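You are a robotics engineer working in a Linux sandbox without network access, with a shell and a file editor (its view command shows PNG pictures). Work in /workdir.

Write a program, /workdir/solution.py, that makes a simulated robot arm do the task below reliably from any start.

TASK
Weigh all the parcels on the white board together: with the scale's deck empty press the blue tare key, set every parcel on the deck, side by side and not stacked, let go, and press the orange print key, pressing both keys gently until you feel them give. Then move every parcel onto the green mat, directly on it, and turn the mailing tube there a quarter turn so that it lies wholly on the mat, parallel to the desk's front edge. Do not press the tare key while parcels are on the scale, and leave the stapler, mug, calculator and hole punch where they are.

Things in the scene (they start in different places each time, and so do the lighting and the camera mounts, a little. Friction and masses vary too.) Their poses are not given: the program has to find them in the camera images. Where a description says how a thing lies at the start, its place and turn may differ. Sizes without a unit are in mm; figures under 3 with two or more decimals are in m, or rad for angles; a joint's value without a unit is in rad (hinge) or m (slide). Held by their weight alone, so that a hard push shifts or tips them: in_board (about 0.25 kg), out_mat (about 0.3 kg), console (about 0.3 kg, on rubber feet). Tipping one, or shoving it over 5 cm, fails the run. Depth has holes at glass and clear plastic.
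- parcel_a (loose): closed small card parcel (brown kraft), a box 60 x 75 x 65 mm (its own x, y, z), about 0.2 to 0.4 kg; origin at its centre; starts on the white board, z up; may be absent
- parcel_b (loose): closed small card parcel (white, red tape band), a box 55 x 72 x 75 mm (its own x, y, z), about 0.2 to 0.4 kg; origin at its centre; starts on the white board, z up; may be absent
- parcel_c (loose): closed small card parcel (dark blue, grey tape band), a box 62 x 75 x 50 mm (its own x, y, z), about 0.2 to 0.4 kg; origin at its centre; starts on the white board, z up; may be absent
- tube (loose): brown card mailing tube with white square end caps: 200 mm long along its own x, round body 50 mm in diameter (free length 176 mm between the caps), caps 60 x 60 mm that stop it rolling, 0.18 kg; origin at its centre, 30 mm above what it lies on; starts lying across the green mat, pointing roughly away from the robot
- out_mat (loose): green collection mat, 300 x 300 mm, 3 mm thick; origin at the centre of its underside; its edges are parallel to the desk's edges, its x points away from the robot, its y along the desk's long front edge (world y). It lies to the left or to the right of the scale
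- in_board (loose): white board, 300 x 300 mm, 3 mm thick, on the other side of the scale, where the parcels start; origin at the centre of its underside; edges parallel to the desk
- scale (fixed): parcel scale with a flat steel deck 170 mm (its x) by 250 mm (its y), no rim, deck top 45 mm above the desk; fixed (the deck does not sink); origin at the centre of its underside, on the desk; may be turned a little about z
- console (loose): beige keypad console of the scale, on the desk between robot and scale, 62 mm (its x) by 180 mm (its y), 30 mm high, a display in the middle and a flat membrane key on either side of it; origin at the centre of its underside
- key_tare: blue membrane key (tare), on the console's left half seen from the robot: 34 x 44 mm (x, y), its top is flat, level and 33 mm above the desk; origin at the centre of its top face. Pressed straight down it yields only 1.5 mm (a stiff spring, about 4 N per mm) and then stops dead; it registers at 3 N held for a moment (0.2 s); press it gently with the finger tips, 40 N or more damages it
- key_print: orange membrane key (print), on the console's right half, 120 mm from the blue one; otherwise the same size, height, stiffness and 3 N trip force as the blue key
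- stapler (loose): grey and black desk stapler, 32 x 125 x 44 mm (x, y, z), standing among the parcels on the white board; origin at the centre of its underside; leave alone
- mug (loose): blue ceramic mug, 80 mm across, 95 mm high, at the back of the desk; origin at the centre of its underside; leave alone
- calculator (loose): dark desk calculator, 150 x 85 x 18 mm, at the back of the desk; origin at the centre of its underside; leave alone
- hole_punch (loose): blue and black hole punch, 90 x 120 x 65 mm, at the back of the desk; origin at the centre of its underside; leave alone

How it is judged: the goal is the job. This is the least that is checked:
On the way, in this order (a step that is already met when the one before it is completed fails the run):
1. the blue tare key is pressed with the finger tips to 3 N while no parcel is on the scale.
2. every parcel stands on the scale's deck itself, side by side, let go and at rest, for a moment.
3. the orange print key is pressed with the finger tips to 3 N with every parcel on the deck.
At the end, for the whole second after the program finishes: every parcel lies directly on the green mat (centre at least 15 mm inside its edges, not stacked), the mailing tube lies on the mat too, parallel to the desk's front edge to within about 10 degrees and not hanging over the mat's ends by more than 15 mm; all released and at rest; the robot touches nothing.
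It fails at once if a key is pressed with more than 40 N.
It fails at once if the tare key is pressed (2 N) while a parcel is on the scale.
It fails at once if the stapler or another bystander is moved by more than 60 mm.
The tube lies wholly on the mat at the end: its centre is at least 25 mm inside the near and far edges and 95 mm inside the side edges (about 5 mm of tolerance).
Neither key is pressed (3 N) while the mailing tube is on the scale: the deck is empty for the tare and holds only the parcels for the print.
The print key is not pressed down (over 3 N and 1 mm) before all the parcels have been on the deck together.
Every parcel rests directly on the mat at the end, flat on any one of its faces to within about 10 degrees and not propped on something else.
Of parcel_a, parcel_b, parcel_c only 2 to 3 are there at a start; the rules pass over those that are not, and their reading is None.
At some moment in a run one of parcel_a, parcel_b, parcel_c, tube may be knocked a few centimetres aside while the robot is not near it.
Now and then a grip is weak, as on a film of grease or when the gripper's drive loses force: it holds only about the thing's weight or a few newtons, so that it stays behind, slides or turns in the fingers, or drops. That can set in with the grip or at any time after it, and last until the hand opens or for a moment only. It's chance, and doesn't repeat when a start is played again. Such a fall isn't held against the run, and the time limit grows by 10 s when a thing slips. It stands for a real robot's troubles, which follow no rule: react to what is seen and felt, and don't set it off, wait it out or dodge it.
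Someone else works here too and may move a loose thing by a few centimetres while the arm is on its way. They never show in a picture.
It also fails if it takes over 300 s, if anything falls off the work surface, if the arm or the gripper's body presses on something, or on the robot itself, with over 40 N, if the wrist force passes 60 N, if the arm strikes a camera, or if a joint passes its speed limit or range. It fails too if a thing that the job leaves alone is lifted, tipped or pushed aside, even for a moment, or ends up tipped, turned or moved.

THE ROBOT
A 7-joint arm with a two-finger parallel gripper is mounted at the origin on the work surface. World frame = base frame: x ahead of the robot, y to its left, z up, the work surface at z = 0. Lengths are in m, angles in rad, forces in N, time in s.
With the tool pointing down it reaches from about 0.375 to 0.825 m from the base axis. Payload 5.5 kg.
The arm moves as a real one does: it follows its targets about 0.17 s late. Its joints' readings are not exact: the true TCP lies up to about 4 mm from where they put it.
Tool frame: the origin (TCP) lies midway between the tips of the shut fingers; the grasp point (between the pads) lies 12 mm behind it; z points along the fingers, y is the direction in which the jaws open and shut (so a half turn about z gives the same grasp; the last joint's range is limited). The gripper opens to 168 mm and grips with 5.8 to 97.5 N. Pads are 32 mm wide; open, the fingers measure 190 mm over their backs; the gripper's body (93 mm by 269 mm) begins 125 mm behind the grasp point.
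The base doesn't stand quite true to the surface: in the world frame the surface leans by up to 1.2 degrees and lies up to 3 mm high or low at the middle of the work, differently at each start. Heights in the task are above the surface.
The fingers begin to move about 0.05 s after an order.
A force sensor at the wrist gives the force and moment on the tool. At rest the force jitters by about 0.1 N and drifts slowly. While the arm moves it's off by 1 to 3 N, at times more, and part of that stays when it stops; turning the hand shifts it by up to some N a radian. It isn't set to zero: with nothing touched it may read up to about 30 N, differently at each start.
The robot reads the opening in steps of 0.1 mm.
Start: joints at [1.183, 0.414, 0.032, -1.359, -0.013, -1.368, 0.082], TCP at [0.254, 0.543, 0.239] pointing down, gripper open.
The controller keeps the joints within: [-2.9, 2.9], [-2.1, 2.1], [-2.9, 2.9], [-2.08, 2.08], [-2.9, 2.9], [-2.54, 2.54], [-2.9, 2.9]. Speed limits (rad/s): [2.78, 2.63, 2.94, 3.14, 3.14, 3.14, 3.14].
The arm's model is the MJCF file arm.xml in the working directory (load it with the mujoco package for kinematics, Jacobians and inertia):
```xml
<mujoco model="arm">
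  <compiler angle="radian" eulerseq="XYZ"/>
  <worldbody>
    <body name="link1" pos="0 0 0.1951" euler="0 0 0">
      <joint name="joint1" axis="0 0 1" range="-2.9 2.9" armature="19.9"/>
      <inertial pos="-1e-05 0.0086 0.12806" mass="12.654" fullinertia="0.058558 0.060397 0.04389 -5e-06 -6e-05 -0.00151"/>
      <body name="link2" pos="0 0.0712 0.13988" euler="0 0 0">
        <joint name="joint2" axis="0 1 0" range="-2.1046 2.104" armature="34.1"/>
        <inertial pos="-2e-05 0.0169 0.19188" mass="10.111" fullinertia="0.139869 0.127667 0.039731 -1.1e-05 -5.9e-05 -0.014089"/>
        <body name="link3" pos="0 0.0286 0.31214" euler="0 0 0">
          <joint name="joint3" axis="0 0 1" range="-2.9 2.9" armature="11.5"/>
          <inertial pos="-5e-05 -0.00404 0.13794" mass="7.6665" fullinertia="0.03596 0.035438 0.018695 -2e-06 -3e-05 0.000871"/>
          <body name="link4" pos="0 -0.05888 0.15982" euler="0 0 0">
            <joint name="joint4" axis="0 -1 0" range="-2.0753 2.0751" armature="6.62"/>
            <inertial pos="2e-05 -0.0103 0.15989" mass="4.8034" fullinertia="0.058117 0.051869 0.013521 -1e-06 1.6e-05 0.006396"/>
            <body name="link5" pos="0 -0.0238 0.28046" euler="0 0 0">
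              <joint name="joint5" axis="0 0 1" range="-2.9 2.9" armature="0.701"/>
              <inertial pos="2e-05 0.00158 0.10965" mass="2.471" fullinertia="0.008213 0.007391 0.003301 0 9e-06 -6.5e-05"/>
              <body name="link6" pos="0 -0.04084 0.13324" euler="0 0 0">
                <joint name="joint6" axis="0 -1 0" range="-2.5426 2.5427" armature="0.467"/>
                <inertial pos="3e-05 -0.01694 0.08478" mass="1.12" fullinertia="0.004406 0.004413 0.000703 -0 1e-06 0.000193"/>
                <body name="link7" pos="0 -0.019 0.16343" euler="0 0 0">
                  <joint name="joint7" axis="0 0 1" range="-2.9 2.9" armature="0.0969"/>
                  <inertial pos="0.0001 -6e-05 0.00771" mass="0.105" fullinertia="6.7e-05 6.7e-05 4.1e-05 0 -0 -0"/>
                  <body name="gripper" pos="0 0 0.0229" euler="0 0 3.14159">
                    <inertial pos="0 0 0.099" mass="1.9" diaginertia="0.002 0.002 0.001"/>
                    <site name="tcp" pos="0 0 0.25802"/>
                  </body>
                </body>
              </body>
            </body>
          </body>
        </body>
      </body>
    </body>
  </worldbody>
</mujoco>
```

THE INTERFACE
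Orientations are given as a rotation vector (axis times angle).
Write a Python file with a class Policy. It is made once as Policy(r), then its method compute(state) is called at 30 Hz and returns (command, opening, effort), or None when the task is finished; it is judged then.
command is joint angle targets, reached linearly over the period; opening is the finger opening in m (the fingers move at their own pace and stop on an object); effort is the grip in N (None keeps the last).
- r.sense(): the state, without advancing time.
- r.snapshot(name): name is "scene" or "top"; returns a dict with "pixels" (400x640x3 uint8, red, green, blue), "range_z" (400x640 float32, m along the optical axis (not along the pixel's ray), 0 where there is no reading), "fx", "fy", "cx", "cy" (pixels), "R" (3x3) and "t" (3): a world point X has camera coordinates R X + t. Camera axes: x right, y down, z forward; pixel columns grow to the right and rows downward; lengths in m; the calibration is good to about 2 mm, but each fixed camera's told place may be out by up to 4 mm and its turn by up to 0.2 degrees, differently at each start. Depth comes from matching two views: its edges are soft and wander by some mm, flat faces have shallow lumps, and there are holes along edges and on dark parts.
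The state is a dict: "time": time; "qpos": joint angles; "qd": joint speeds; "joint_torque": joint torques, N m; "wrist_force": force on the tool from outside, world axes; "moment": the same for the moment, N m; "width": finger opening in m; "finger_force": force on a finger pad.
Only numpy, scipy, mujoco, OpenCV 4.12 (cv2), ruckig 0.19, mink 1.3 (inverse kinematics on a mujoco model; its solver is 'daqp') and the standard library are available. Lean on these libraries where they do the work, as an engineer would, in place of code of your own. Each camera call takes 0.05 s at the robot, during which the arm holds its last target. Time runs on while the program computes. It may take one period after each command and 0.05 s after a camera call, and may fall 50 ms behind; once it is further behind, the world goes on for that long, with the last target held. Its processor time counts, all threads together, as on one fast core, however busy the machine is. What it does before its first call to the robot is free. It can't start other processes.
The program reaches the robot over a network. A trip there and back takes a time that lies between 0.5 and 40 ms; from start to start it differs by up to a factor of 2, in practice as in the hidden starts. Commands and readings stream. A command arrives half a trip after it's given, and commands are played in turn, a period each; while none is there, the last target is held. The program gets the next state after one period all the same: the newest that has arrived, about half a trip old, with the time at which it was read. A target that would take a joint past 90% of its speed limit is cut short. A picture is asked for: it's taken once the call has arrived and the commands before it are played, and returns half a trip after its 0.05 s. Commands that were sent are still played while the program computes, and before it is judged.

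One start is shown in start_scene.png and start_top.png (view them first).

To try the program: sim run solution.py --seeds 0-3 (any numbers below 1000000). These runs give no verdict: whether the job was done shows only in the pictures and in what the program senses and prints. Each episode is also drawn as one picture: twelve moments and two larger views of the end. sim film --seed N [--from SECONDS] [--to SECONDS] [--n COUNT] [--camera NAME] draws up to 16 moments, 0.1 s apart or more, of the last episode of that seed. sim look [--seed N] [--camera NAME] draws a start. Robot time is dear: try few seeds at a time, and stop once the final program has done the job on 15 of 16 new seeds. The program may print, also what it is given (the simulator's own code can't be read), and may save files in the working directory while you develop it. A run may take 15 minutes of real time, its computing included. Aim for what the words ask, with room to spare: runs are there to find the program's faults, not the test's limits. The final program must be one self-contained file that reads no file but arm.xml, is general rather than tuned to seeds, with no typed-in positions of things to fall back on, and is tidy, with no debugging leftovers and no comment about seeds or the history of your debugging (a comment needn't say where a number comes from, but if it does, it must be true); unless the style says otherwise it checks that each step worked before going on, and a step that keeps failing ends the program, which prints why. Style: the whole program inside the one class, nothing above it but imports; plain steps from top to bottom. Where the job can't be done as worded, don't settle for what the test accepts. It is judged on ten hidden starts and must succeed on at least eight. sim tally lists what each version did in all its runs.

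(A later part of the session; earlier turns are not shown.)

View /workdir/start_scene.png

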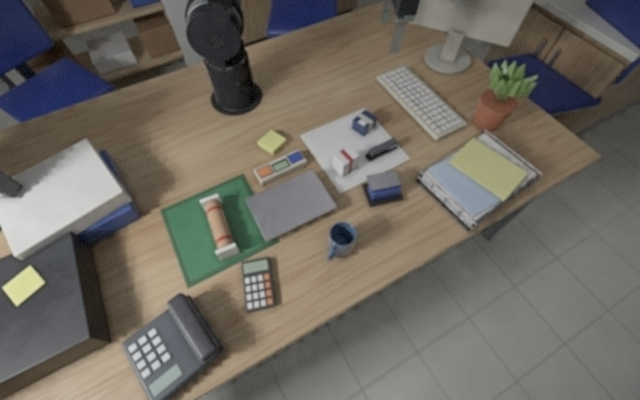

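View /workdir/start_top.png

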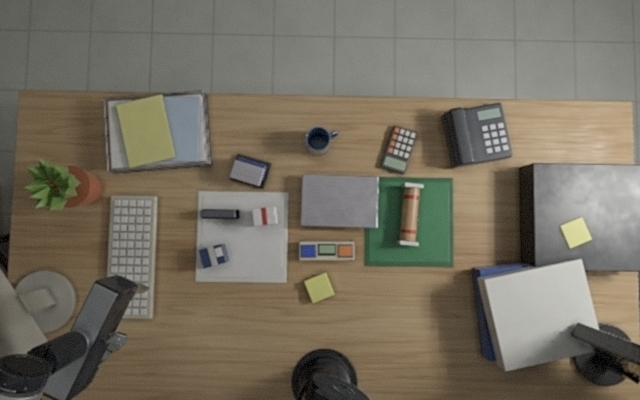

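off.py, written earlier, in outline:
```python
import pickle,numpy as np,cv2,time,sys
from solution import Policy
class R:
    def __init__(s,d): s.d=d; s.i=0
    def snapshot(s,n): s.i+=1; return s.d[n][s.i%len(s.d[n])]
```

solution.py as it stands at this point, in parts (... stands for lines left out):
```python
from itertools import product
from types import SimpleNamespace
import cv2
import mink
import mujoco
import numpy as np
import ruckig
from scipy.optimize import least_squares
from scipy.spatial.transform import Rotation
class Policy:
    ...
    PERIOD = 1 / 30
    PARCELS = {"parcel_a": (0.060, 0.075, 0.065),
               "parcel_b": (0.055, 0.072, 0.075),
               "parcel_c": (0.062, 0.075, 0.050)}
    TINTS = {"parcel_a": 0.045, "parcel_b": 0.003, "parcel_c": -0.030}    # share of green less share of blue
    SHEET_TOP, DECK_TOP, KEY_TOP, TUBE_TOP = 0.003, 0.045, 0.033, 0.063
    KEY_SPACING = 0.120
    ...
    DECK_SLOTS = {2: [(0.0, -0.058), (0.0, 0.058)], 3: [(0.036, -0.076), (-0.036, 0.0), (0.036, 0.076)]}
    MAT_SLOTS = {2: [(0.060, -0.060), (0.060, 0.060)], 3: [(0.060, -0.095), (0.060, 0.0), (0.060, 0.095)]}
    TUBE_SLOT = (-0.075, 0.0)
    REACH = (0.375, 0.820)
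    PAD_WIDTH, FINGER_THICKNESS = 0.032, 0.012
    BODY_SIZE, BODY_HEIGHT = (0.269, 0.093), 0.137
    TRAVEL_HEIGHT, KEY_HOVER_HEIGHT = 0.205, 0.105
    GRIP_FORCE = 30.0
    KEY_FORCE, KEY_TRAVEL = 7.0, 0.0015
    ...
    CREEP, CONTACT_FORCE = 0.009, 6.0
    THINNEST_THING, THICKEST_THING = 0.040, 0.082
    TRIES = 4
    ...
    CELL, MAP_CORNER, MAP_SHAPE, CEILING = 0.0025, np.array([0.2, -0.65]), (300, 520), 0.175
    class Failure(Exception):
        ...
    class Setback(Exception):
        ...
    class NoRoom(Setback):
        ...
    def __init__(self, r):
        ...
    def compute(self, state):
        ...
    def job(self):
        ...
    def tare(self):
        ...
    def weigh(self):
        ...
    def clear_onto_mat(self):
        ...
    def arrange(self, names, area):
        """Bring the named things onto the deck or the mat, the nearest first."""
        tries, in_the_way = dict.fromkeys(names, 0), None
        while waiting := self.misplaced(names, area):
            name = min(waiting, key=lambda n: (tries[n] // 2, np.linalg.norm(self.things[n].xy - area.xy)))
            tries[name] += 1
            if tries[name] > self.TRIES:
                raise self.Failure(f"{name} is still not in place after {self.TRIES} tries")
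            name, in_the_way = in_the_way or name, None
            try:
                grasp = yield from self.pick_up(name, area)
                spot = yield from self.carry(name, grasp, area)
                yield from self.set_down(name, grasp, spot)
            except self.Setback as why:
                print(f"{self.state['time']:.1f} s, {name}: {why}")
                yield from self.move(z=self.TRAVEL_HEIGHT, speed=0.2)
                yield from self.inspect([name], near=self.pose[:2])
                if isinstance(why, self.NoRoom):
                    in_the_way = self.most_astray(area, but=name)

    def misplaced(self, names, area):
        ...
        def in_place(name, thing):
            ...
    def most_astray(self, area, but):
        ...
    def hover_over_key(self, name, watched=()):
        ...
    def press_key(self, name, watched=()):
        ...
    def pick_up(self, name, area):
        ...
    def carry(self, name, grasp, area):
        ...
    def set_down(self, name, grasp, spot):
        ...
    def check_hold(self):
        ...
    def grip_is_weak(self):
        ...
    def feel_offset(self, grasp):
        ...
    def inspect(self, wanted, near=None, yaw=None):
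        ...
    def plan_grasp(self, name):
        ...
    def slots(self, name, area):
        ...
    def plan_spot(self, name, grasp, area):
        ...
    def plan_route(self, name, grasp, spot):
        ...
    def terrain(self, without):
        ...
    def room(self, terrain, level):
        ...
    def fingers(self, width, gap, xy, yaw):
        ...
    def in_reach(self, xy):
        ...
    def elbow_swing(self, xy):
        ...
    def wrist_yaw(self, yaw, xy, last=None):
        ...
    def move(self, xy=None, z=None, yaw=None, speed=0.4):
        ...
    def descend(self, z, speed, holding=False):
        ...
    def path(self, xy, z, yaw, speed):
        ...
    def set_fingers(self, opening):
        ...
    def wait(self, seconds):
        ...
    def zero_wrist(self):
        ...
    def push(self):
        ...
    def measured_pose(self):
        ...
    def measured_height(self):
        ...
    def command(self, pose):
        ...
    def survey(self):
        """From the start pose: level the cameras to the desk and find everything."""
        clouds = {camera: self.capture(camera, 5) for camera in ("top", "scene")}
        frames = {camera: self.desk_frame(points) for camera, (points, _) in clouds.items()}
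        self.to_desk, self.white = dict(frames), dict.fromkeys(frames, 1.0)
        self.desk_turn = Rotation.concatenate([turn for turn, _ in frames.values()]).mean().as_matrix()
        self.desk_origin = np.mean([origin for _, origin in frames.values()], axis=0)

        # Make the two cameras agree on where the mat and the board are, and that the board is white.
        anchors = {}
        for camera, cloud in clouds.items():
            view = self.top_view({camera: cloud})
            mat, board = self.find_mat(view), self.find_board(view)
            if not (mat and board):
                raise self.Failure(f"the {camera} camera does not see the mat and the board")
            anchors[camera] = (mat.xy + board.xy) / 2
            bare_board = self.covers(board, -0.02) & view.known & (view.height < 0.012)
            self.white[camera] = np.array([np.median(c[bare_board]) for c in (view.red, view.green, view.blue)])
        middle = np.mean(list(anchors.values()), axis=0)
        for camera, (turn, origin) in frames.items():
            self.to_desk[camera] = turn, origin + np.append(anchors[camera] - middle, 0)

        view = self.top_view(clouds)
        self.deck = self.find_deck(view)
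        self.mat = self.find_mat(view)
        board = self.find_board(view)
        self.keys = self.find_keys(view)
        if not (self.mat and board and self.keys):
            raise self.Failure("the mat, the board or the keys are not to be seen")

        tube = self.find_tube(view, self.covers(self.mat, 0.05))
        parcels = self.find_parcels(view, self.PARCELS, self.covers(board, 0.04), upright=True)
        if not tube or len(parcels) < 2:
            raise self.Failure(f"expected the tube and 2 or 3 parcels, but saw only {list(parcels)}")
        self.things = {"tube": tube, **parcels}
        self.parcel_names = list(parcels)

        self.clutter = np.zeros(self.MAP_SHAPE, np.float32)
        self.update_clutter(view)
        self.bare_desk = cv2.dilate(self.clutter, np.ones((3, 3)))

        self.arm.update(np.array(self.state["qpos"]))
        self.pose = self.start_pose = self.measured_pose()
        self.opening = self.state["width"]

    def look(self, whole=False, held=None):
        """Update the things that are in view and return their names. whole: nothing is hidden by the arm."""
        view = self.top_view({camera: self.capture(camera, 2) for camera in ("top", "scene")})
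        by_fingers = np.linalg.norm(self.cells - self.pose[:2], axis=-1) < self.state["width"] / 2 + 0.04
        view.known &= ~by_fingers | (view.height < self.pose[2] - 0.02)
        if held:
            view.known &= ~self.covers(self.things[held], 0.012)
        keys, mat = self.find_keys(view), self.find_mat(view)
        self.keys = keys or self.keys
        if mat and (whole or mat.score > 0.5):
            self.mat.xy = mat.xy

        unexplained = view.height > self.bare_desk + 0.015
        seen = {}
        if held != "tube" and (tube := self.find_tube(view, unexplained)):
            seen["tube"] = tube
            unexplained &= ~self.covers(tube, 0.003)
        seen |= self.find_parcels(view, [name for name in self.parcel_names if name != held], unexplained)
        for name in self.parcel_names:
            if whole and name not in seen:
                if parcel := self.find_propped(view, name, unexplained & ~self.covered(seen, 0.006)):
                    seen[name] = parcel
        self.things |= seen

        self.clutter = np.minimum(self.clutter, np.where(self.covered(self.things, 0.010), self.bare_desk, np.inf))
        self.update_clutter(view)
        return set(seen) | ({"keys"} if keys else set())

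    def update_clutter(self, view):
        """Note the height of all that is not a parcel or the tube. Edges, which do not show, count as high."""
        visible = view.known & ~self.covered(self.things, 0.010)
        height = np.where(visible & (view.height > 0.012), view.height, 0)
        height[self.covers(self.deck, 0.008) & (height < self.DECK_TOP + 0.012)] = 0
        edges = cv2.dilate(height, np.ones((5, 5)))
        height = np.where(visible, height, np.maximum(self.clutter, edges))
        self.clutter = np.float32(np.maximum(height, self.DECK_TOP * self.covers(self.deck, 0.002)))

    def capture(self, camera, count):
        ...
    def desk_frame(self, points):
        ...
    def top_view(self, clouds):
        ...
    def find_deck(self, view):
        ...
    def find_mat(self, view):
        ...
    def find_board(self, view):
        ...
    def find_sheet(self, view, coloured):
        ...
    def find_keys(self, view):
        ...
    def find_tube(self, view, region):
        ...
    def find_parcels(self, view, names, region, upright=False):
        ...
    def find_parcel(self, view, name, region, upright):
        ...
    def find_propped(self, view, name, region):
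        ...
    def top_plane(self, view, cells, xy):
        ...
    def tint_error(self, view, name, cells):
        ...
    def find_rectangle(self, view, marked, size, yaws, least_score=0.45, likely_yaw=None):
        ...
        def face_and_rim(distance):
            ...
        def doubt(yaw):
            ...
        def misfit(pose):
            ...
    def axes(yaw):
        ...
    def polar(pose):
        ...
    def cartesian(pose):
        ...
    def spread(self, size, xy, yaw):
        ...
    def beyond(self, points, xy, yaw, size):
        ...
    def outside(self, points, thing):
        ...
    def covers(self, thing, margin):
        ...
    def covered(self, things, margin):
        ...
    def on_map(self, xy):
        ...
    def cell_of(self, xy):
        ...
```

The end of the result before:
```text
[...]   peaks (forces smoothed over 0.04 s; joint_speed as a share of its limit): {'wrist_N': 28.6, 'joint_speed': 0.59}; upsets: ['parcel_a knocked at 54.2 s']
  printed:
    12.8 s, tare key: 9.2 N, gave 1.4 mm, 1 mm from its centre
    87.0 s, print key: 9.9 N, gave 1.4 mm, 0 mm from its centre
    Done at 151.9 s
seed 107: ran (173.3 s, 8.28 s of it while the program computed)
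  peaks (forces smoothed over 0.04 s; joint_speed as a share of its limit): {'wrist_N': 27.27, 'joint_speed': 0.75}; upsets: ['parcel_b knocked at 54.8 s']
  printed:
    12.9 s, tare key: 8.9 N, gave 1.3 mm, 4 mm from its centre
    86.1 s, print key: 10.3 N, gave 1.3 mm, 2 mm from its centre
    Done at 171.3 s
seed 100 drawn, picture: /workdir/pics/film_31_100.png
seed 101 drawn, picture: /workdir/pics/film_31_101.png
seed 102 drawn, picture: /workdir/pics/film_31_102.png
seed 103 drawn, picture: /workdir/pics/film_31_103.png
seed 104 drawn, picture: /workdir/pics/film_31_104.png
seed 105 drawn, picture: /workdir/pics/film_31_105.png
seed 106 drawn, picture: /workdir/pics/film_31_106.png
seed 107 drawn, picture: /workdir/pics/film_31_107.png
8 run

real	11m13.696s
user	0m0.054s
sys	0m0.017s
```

```bash
cd /workdir; for s in 100 101 102 103 104 105 106 107; do sim look --seed $s --camera top; done; sim film --seed 102 --from 91 --to 104 --n 8 --camera top; ls -t pics | head -12
```

```text
picture: /workdir/pics/look_1.png
picture: /workdir/pics/look_2.png
picture: /workdir/pics/look_3.png
picture: /workdir/pics/look_4.png
picture: /workdir/pics/look_5.png
picture: /workdir/pics/look_6.png
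picture: /workdir/pics/look_7.png
picture: /workdir/pics/look_8.png
picture: /workdir/pics/part_0_102.png
part_0_102.png
look_8.png
look_7.png
look_6.png
look_5.png
look_4.png
look_3.png
look_2.png
look_1.png
film_31_107.png
film_31_106.png
film_31_105.png
```

```bash
cd /workdir; cat > cmp.py <<'E'
import sys,cv2,numpy as np
rows=[]
for a,b in zip(sys.argv[1::2],sys.argv[2::2]):
    s=cv2.imread(a); e=cv2.imread(b)[675:,:600]
    if not rows: print(s.shape,e.shape)
    h,w=s.shape[:2]; ww=h*4//3; s=cv2.resize(s[:,(w-ww)//2:(w+ww)//2],(600,450),interpolation=cv2.INTER_AREA)
    d=np.clip(cv2.absdiff(cv2.GaussianBlur(s,(0,0),.8),cv2.GaussianBlur(e,(0,0),.8)).astype(int)*4,0,255).astype(np.uint8)
    r=np.hstack([x[120:350,100:520] for x in (s,e,d)]).copy(); cv2.putText(r,b,(5,15),0,.5,(255,255,255),1); rows.append(r)
cv2.imwrite('ends.png',np.vstack(rows))
E
python cmp.py $(for i in 0 1 2 3 4 5 6 7; do echo pics/look_$((i+1)).png pics/film_31_10$i.png; done)
```

View /workdir/ends.png

View /workdir/pics/part_0_102.png

```text
(400, 640, 3) (450, 600, 3)
```

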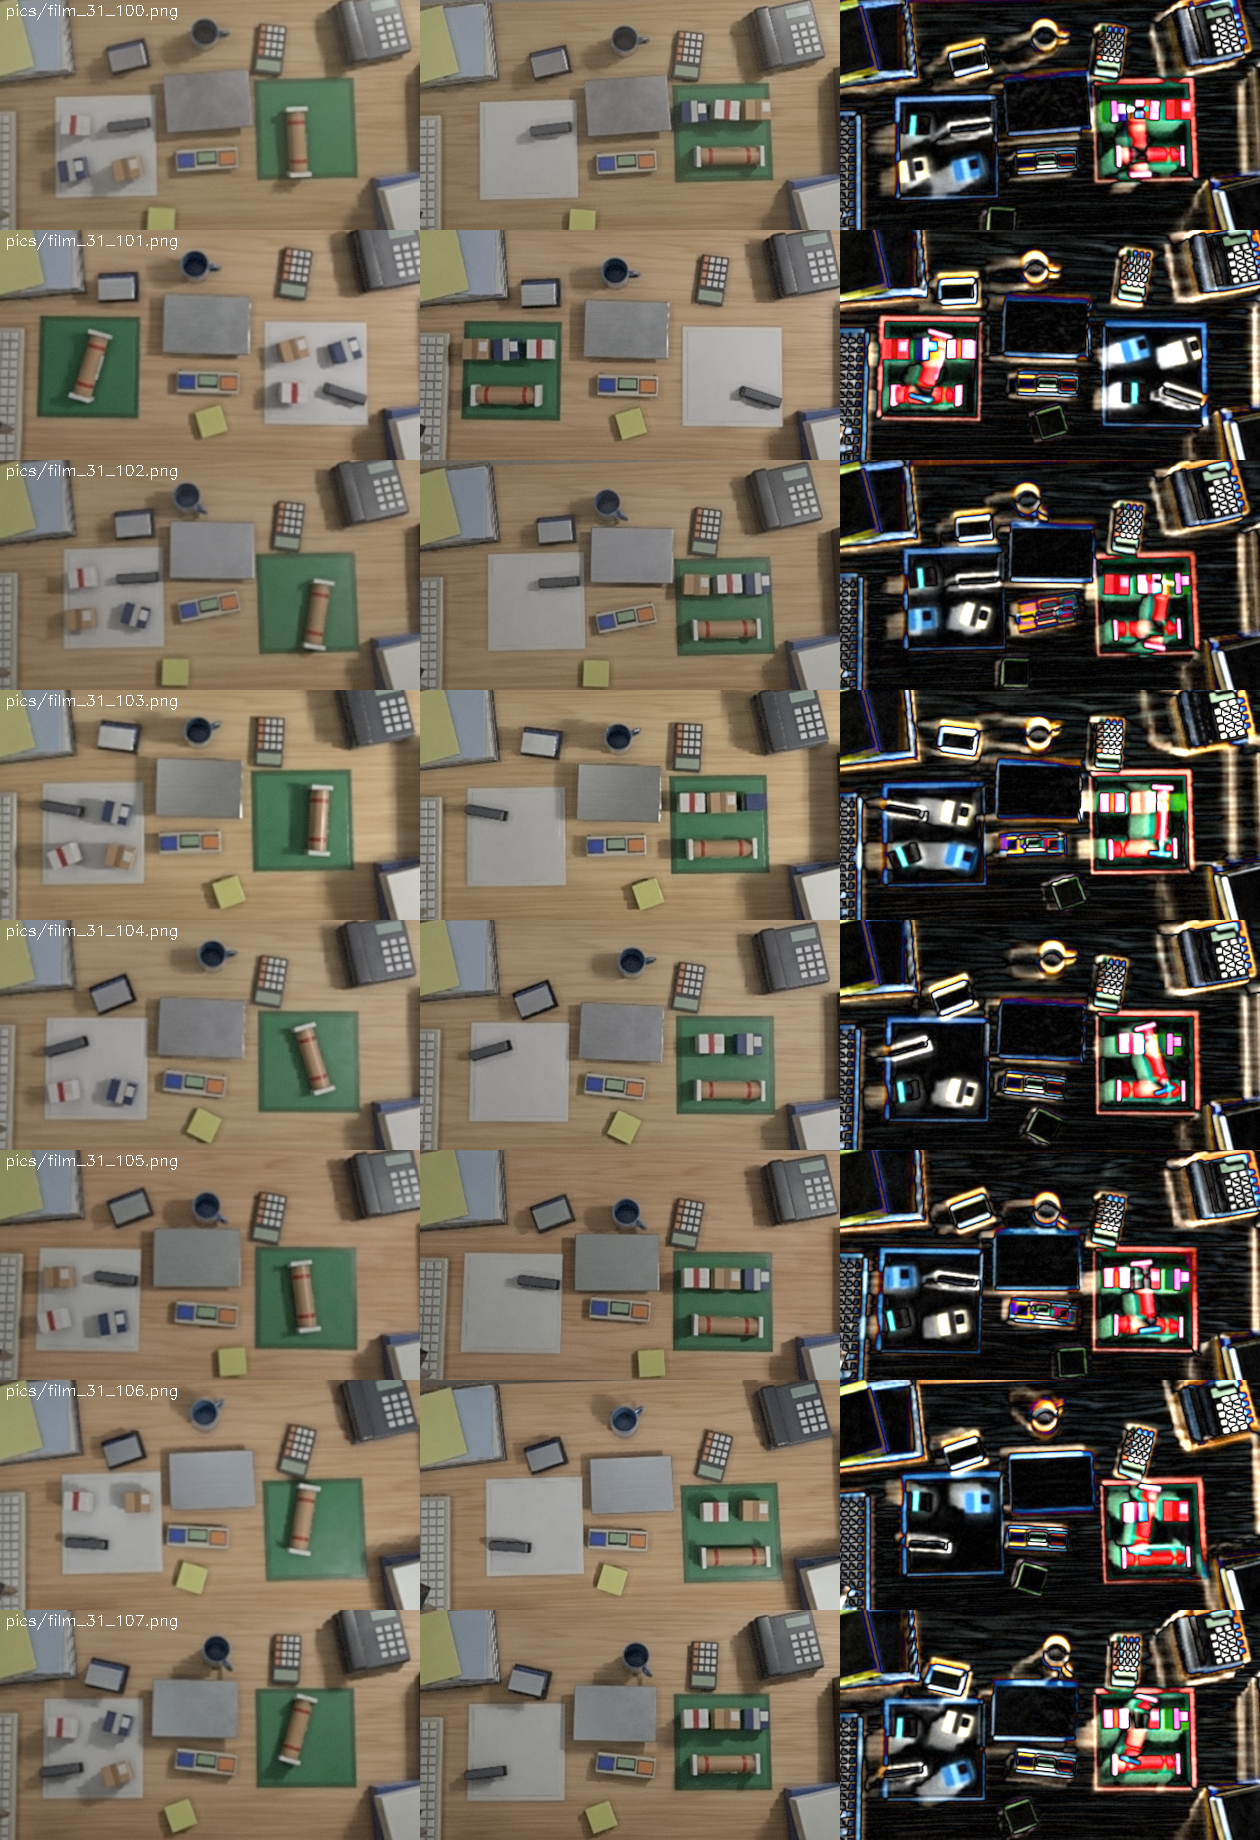

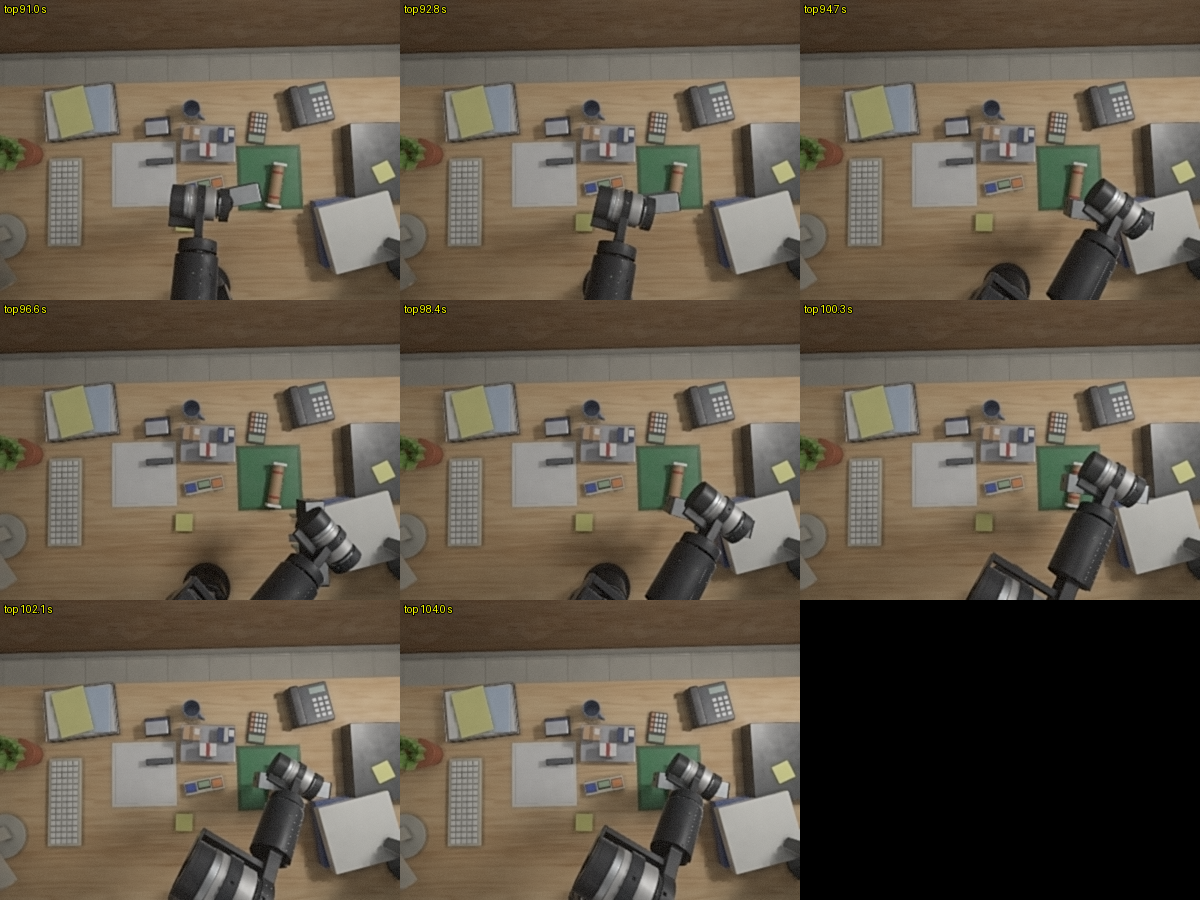

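```bash
cd /workdir; cat > ghosts.py <<'E'
import pickle,glob,numpy as np,cv2
from solution import Policy
p=Policy(None)
for f in ('8502871898','8394314603','8478840250','8748460184','8400592858','8394624120'):
    d=pickle.load(open(f'data/run_{f}.pkl','rb')); L=np.array(d['log']); b=cv2.dilate(d['looks'][0]['clutter'].astype(np.float32),np.ones((9,9)))
    for l in d['looks'][1:]:
        v=l['view']; h=v['height'].astype(np.float32); g=v['known']&(h>b+.015)&~p.covered(l['things'],.010)
        n,lab,st,c=cv2.connectedComponentsWithStats(np.uint8(g)); pose=L[np.argmin(abs(L[:,0]-l['t'])),1:4]
        out=[(int(st[i,4]),int(min(st[i,2:4])),round(float(h[lab==i].max()),3),np.round(p.MAP_CORNER+p.CELL*c[i,::-1]-pose[:2],2).tolist()) for i in range(1,n) if abs(c[i,0]*p.CELL-.65)<.5 and .3<c[i,1]*p.CELL+.2<.75]
        if out: print(f,round(l['t']),'z',pose[2].round(3),out)
E
python ghosts.py
```

```text
8502871898 119 z 0.205 [(4, 2, 0.022, [0.11, 0.06])]
8502871898 129 z 0.121 [(5, 3, 0.025, [0.05, 0.13])]
8394314603 35 z 0.205 [(558, 24, 0.109, [0.34, 0.38]), (1, 1, 0.092, [0.36, 0.34])]
8394314603 44 z 0.128 [(578, 24, 0.109, [0.25, 0.38])]
8394314603 56 z 0.205 [(552, 23, 0.109, [0.2, 0.57])]
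8394314603 64 z 0.103 [(1, 1, 0.128, [-0.23, -0.11]), (1, 1, 0.13, [-0.22, -0.11]), (1, 1, 0.104, [-0.21, -0.11]), (552, 22, 0.109, [0.12, 0.54])]
8394314603 77 z 0.105 [(5, 3, 0.067, [0.02, 0.0]), (559, 24, 0.109, [0.2, 0.27]), (1, 1, 0.091, [0.23, 0.23])]
8394314603 123 z 0.205 [(1, 1, 0.062, [0.23, -0.32])]
8394314603 137 z 0.205 [(2, 1, 0.016, [0.06, 0.05])]
8394314603 160 z 0.205 [(1, 1, 0.061, [0.12, -0.02])]
8394314603 189 z 0.135 [(1, 1, 0.015, [-0.15, 0.19]), (5, 3, 0.024, [-0.04, 0.16])]
8394314603 200 z 0.205 [(17, 2, 0.035, [-0.04, 0.38])]
8394314603 209 z 0.103 [(16, 2, 0.03, [-0.12, 0.42])]
8394314603 221 z 0.231 [(18, 2, 0.033, [0.28, -0.19])]
8478840250 89 z 0.205 [(3, 1, 0.018, [-0.18, 0.13])]
8478840250 133 z 0.205 [(3, 2, 0.015, [-0.1, 0.23])]
8478840250 141 z 0.118 [(4, 2, 0.018, [-0.04, 0.25])]
8748460184 17 z 0.205 [(1196, 29, 0.06, [-0.05, 0.6])]
8748460184 77 z 0.105 [(3, 1, 0.068, [0.07, 0.08])]
8748460184 110 z 0.205 [(4, 1, 0.038, [0.09, 0.31])]
8748460184 169 z 0.205 [(7, 3, 0.018, [-0.19, 0.25])]
8748460184 177 z 0.061 [(4, 2, 0.019, [-0.05, 0.1])]
8748460184 188 z 0.238 [(11, 1, 0.06, [0.29, -0.14])]
8394624120 23 z 0.205 [(4, 2, 0.024, [0.15, 0.11])]
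8394624120 55 z 0.128 [(4, 2, 0.024, [-0.11, 0.03]), (121, 10, 0.108, [0.01, -0.06])]
```

```bash
cd /workdir; cp solution.py v1_solution.py; python - <<'E'
s=open('solution.py').read()
a='''        if held:
            view.known &='''
assert a in s
s=s.replace(a,'''        raised = np.uint8(view.known & (view.height > self.bare_desk + 0.012))
        view.known &= raised == cv2.morphologyEx(raised, cv2.MORPH_OPEN, np.ones((3, 3)))    # specks are noise
'''+a)
open('solution.py','w').write(s)
E
cat > exptail.py <<'E'

_B=Policy
class Policy(_B):
    def top_view(self,c):
        v=super().top_view(c); self.raw=SimpleNamespace(**{k:x.copy() for k,x in vars(v).items()}); return v
    def job(self):
        self.survey(); t=self.things['tube']; self.opening=.108
        for i in range(8):
            old=self.clutter.copy()
            yield from self.inspect(['tube'],near=t.xy,yaw=t.yaw)
            new=self.clutter.copy(); res=[]
            for raw in (0,1):
                if raw: self.clutter=old; self.update_clutter(self.raw)
                try: g=self.plan_grasp('tube'); res.append((round(g.merit,4),round(g.opening,3)))
                except self.Setback: res.append(None)
            near=self.covers(self.things['tube'],.06)
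            tall=np.linalg.norm(self.cells-t.xy,axis=-1)<.2
            print(i,'filtered/raw',res,'cells',(near&(new>.012)).sum(),(near&(self.clutter>.012)).sum(),'tall',new[tall].max().round(3),self.things['tube'].xy.round(3))
            self.clutter=new
E
cat solution.py exptail.py > exp.py; sim run exp.py --seeds 102
```

```text
seed 102: ran (13.34 s, 4.38 s of it while the program computed)
  peaks (forces smoothed over 0.04 s; joint_speed as a share of its limit): {'wrist_N': 2.55, 'joint_speed': 0.26}; upsets: ['console was moved 26 mm at 3.1 s', 'parcel_c knocked at 11.6 s']
  printed:
    0 filtered/raw [(np.float64(-0.0052), np.float64(0.108)), (np.float64(-0.0052), np.float64(0.108))] cells 0 0 tall 0.13 [ 0.456 -0.324]
    1 filtered/raw [(np.float64(-0.0052), np.float64(0.108)), (np.float64(-0.0052), np.float64(0.108))] cells 0 0 tall 0.13 [ 0.455 -0.325]
    2 filtered/raw [(np.float64(-0.0052), np.float64(0.108)), (np.float64(-0.0052), np.float64(0.108))] cells 0 0 tall 0.13 [ 0.455 -0.325]
    3 filtered/raw [(np.float64(-0.0052), np.float64(0.108)), (np.float64(-0.0052), np.float64(0.108))] cells 0 0 tall 0.13 [ 0.455 -0.324]
    4 filtered/raw [(np.float64(-0.0052), np.float64(0.108)), (np.float64(-0.0052), np.float64(0.108))] cells 0 0 tall 0.13 [ 0.456 -0.325]
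    5 filtered/raw [(np.float64(-0.0052), np.float64(0.108)), (np.float64(-0.0052), np.float64(0.108))] cells 0 0 tall 0.129 [ 0.456 -0.324]
    6 filtered/raw [(np.float64(-0.0052), np.float64(0.108)), (np.float64(-0.0052), np.float64(0.108))] cells 0 0 tall 0.13 [ 0.457 -0.324]
    7 filtered/raw [(np.float64(-0.0052), np.float64(0.108)), (np.float64(-0.0052), np.float64(0.108))] cells 0 0 tall 0.13 [ 0.456 -0.325]
seed 102 drawn, picture: /workdir/pics/film_32_102.png
1 run
```

```bash
cd /workdir; cat > exptail.py <<'E'

_D=Policy
class Policy(_D):
    def clear_onto_mat(self):
        t=self.things['tube']; self.opening=.108
        yield from self.inspect(['tube'],near=t.xy,yaw=t.yaw)
        try: print(self.plan_grasp('tube'))
        except self.Setback as e: print(e)
E
cat v1_solution.py devtail.py exptail.py > exp.py; sim run exp.py --seeds 102 | tee out.txt; F=$(grep -o 'data/run_[0-9]*.pkl' out.txt); python - $F <<'E'
import pickle,sys,numpy as np,cv2
from off import *
d=pickle.load(open(sys.argv[1],'rb')); p=Policy(None); ims=[]
for l in d['looks'][-4:]:
    c=l['clutter'].astype(np.float32); v=l['view']; t=l['things']['tube']; print(round(l['t']),l['seen'],t.xy,t.yaw,t.score,(p.covers(t,.06)&(c>.012)).sum())
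    a=cv2.applyColorMap(np.uint8(np.clip(v['height'].astype(float)/.15*255,0,255)),cv2.COLORMAP_TURBO)*v['known'][...,None]
    b=cv2.applyColorMap(np.uint8(np.clip(c/.15*255,0,255)),cv2.COLORMAP_TURBO); b[p.covers(t,0)&~p.covers(t,-.003)]=255
    ims.append(np.hstack([a[::-1,::-1][60:280,100:520],b[::-1,::-1][60:280,100:520]]))
cv2.imwrite('a.png',cv2.resize(np.vstack(ims),None,fx=1.8,fy=1.8,interpolation=0))
E
```

View /workdir/a.png

```text
seed 102: ran (110.01 s, 9.04 s of it while the program computed)
  peaks (forces smoothed over 0.04 s; joint_speed as a share of its limit): {'wrist_N': 18.18, 'joint_speed': 0.51}; upsets: ['console was moved 26 mm at 3.1 s', 'parcel_c knocked at 14.6 s']
  printed:
      look 4.7 missing [] keys [-0.023  0.008]
      look 16.0 missing [] parcel_c:d=[34. 34.] -3deg top=0.053 flat=True sc=0.94
    16.0 s, tare key: 9.8 N, gave 1.3 mm, 2 mm from its centre
    27.2 s, parcel_c: it slipped from the fingers
    105.3 s, print key: 9.7 N, gave 1.4 mm, 1 mm from its centre
    namespace(merit=np.float64(-0.0052), xy=array([ 0.45545191, -0.32473554]), z=0.020999999999999998, yaw=np.float64(-1.7508857494991312), size=array([0.06, 0.2 ]), opening=np.float64(0.108), thickness=0.06, offset=array([0., 0.]))
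    Done at 107.8 s
    data/run_5642480288.pkl
seed 102 drawn, picture: /workdir/pics/film_33_102.png
1 run
83 {'parcel_c', 'keys', 'tube', 'parcel_b'} [ 0.4559 -0.3241] 1.386554164749805 0.8985194 0
96 {'keys', 'tube', 'parcel_c', 'parcel_b', 'parcel_a'} [ 0.4557 -0.3241] 1.39852265604224 0.9022497 0
105 {'keys', 'tube', 'parcel_c', 'parcel_b', 'parcel_a'} [ 0.4546 -0.324 ] 1.3877489879718043 0.904925 0
108 {'keys', 'tube', 'parcel_c', 'parcel_b', 'parcel_a'} [ 0.4555 -0.3247] 1.3907069040906619 0.87366104 0
```

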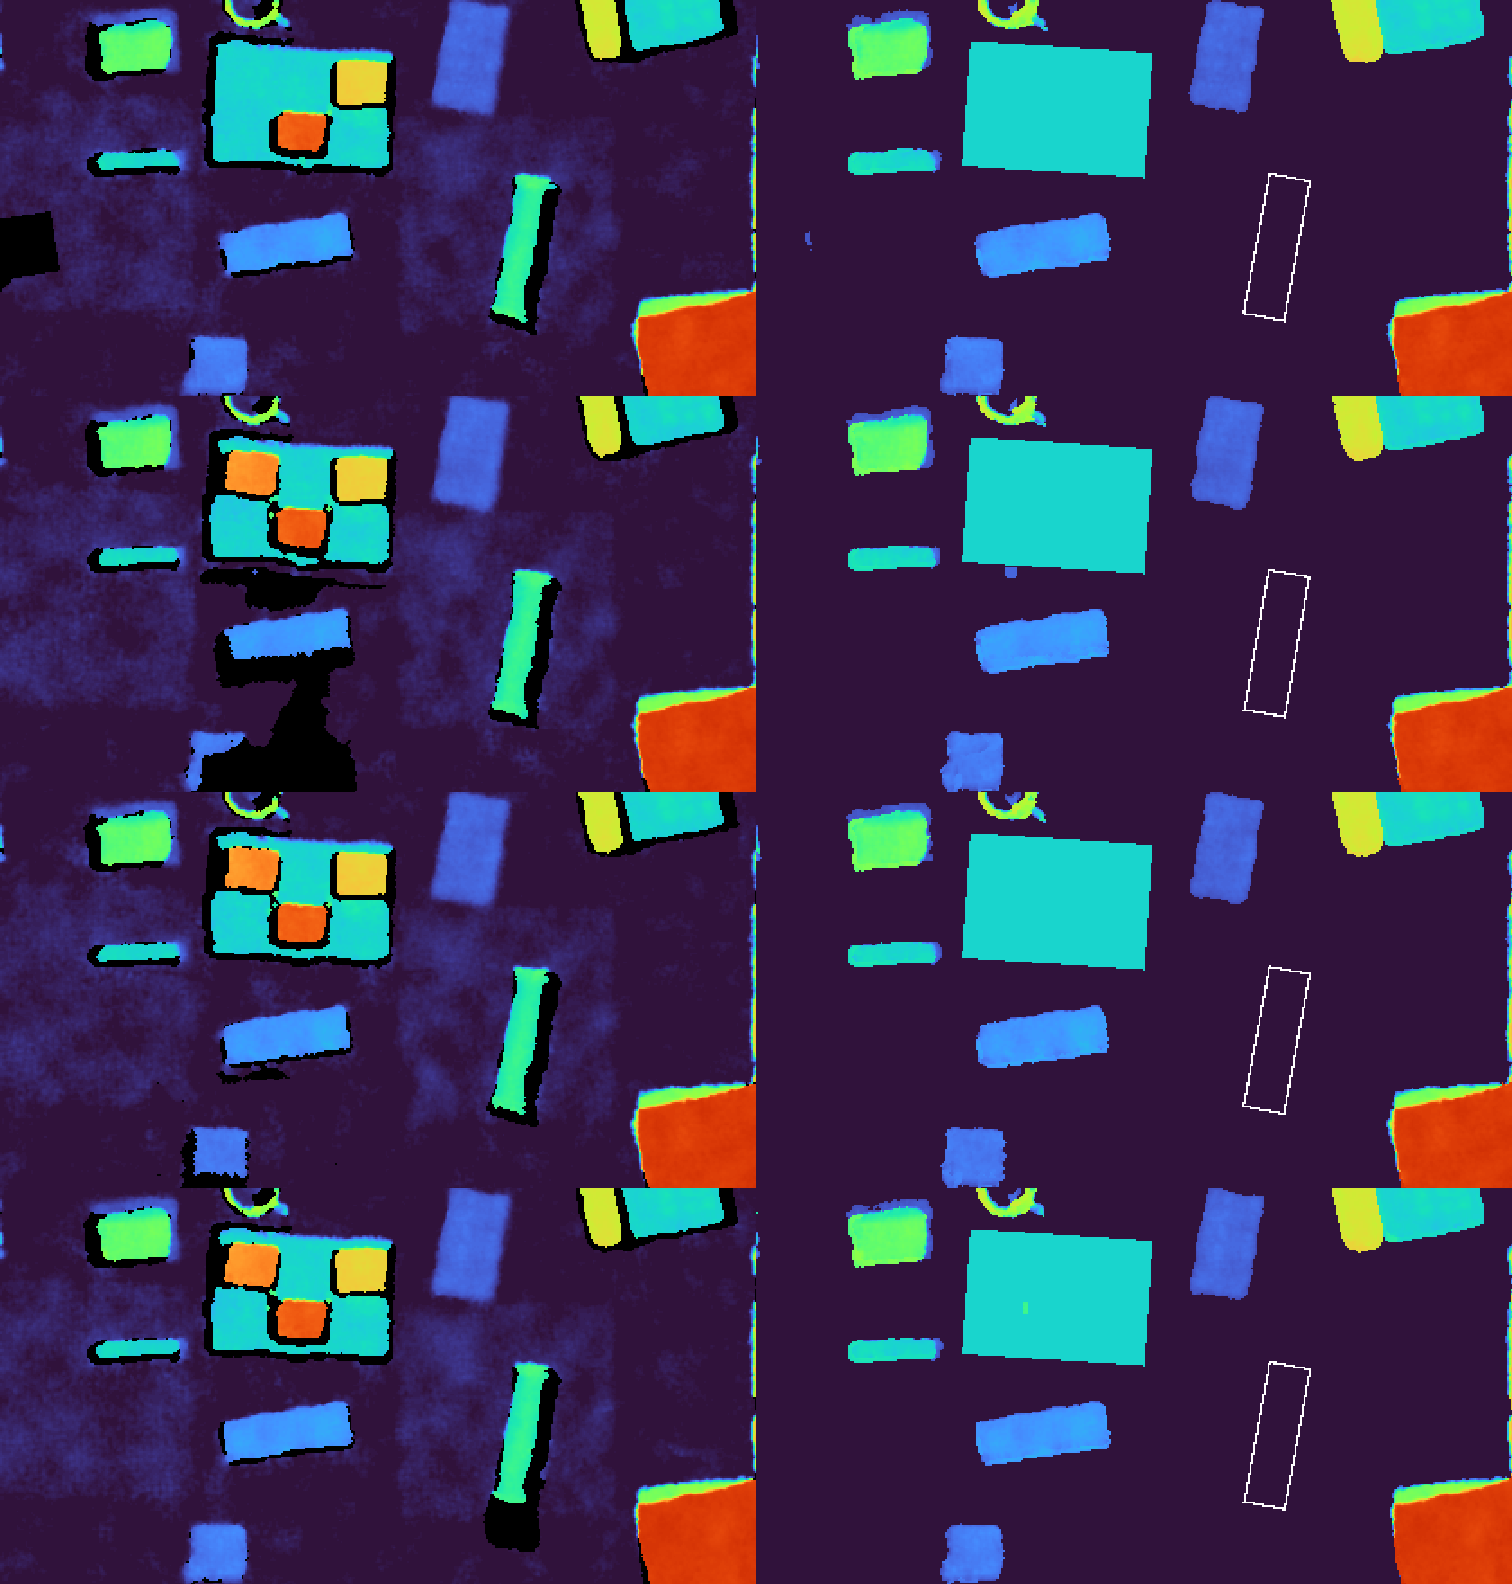

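```bash
cd /workdir; python - <<'E'
s=open('solution.py').read()
def rep(a,b):
    global s
    assert a in s,a
    s=s.replace(a,b)
rep('''        raised = np.uint8(view.known & (view.height > self.bare_desk + 0.012))
        view.known &= raised == cv2.morphologyEx(raised, cv2.MORPH_OPEN, np.ones((3, 3)))    # specks are noise
''','''        self.drop_specks(view, view.height > self.bare_desk + 0.012)
''')
rep('''        self.clutter = np.zeros(''','''        self.drop_specks(view, (view.height > 0.012) & (self.covers(self.mat, 0.02) | self.covers(board, 0.02)))
        self.clutter = np.zeros(''')
rep('''        self.clutter = np.minimum(self.clutter, np.where(self.covered(self.things, 0.010), self.bare_desk, np.inf))
''','''        forget = whole | self.covered(self.things, 0.010)
        self.clutter[forget] = np.minimum(self.clutter, self.bare_desk)[forget]
''')
rep('''    def update_clutter(''','''    def drop_specks(self, view, raised):
        """Raised cells that stand alone are depth noise; count them as unseen."""
        raised = np.uint8(raised & view.known)
        view.known &= raised == cv2.morphologyEx(raised, cv2.MORPH_OPEN, np.ones((3, 3)))

    def update_clutter(''')
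rep('''                yield from self.inspect([name], near=self.pose[:2])
''','''                yield from self.inspect([name], near=self.pose[:2] if first_try else None)
''')
rep('''            name, in_the_way = in_the_way or name, None
''','''            first_try = tries[name] == 1
            name, in_the_way = in_the_way or name, None
''')
open('solution.py','w').write(s)
E
awk 'length>120{print FILENAME": "FNR}' solution.py; python off.py | grep cpu; md5sum solution.py; time sim run solution.py --seeds 200-207
```

```text
0 {'parcel_a', 'parcel_b', 'parcel_c', 'keys', 'tube'} cpu 2.555098693 1.4655749569999994
1 {'parcel_a', 'parcel_b', 'parcel_c', 'keys', 'tube'} cpu 2.2989569260000007 1.4807212399999994
2 {'tube', 'parcel_c', 'parcel_b', 'keys'} cpu 2.3819316000000015 1.4112959829999987
3 {'parcel_a', 'parcel_b', 'parcel_c', 'keys', 'tube'} cpu 2.3172997980000005 1.5306046870000003
4 {'parcel_a', 'parcel_b', 'parcel_c', 'keys', 'tube'} cpu 2.152020012999998 1.4295907130000032
5 {'tube', 'parcel_c', 'parcel_a', 'keys'} cpu 2.219518244999996 1.107001277000002
6 {'parcel_a', 'parcel_b', 'parcel_c', 'keys', 'tube'} cpu 2.3314592289999965 1.3462048840000023
7 {'tube', 'parcel_a', 'parcel_c', 'keys'} cpu 2.3366840730000007 1.2082768039999934
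c42d33bdf9f76fcee678902fa5714622  solution.py
seed 200: ran (133.43 s, 4.78 s of it while the program computed)
  peaks (forces smoothed over 0.04 s; joint_speed as a share of its limit): {'wrist_N': 23.74, 'joint_speed': 0.66}
  printed:
    13.6 s, tare key: 8.9 N, gave 1.4 mm, 1 mm from its centre
    65.4 s, print key: 10.0 N, gave 1.3 mm, 0 mm from its centre
    85.9 s, tube: it did not touch down where expected
    Done at 131.6 s
seed 201: ran (178.23 s, 9.13 s of it while the program computed)
  peaks (forces smoothed over 0.04 s; joint_speed as a share of its limit): {'wrist_N': 26.88, 'joint_speed': 0.55}; upsets: ['parcel_c knocked at 11.5 s']
  printed:
    13.8 s, tare key: 9.1 N, gave 1.4 mm, 1 mm from its centre
    90.5 s, print key: 9.9 N, gave 1.3 mm, 1 mm from its centre
    Done at 176.1 s
seed 202: ran (205.92 s, 10.03 s of it while the program computed)
  peaks (forces smoothed over 0.04 s; joint_speed as a share of its limit): {'wrist_N': 29.15, 'joint_speed': 0.66}; upsets: ['parcel_a knocked at 36.0 s']
  printed:
    13.5 s, tare key: 8.8 N, gave 1.4 mm, 2 mm from its centre
    67.6 s, parcel_b: it slipped from the fingers
    102.3 s, print key: 9.2 N, gave 1.4 mm, 1 mm from its centre
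    134.5 s, parcel_a: it slipped from the fingers
    Done at 204.0 s
seed 203: ran (179.98 s, 10.94 s of it while the program computed)
  peaks (forces smoothed over 0.04 s; joint_speed as a share of its limit): {'wrist_N': 24.82, 'joint_speed': 0.5}; upsets: ['console was moved 23 mm at 3.8 s', 'tube knocked at 15.7 s']
  printed:
    15.1 s, tare key: 8.9 N, gave 1.3 mm, 2 mm from its centre
    88.8 s, print key: 10.2 N, gave 1.4 mm, 3 mm from its centre
    Done at 177.6 s
seed 204: ran (131.26 s, 4.71 s of it while the program computed)
  peaks (forces smoothed over 0.04 s; joint_speed as a share of its limit): {'wrist_N': 23.53, 'joint_speed': 0.54}; upsets: ['parcel_a knocked at 26.1 s']
  printed:
    13.6 s, tare key: 8.8 N, gave 1.3 mm, 0 mm from its centre
    67.2 s, print key: 9.3 N, gave 1.3 mm, 2 mm from its centre
    Done at 129.4 s
seed 205: ran (179.41 s, 10.84 s of it while the program computed)
  peaks (forces smoothed over 0.04 s; joint_speed as a share of its limit): {'wrist_N': 26.01, 'joint_speed': 0.53}; upsets: ['console was moved 21 mm at 3.5 s', 'parcel_a knocked at 14.4 s']
  printed:
    15.9 s, tare key: 9.4 N, gave 1.2 mm, 0 mm from its centre
    89.6 s, print key: 9.7 N, gave 1.3 mm, 2 mm from its centre
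    Done at 177.3 s
seed 206: ran (177.0 s, 9.76 s of it while the program computed)
  peaks (forces smoothed over 0.04 s; joint_speed as a share of its limit): {'wrist_N': 25.78, 'joint_speed': 0.51}; upsets: ['console was moved 22 mm at 3.8 s', 'parcel_c knocked at 64.0 s']
  printed:
    15.0 s, tare key: 10.0 N, gave 1.4 mm, 1 mm from its centre
    89.7 s, print key: 11.4 N, gave 1.3 mm, 1 mm from its centre
    Done at 175.0 s
seed 207: ran (179.53 s, 8.64 s of it while the program computed)
  peaks (forces smoothed over 0.04 s; joint_speed as a share of its limit): {'wrist_N': 26.79, 'joint_speed': 0.63}; upsets: ['console was moved 16 mm at 2.8 s', 'parcel_c knocked at 49.1 s']
  printed:
    14.8 s, tare key: 9.0 N, gave 1.2 mm, 1 mm from its centre
    92.0 s, print key: 9.6 N, gave 1.2 mm, 1 mm from its centre
    Done at 177.6 s
seed 200 drawn, picture: /workdir/pics/film_41_200.png
seed 201 drawn, picture: /workdir/pics/film_41_201.png
seed 202 drawn, picture: /workdir/pics/film_41_202.png
seed 203 drawn, picture: /workdir/pics/film_41_203.png
seed 204 drawn, picture: /workdir/pics/film_41_204.png
seed 205 drawn, picture: /workdir/pics/film_41_205.png
seed 206 drawn, picture: /workdir/pics/film_41_206.png
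seed 207 drawn, picture: /workdir/pics/film_41_207.png
8 run

real	11m18.310s
user	0m0.082s
sys	0m0.012s
```

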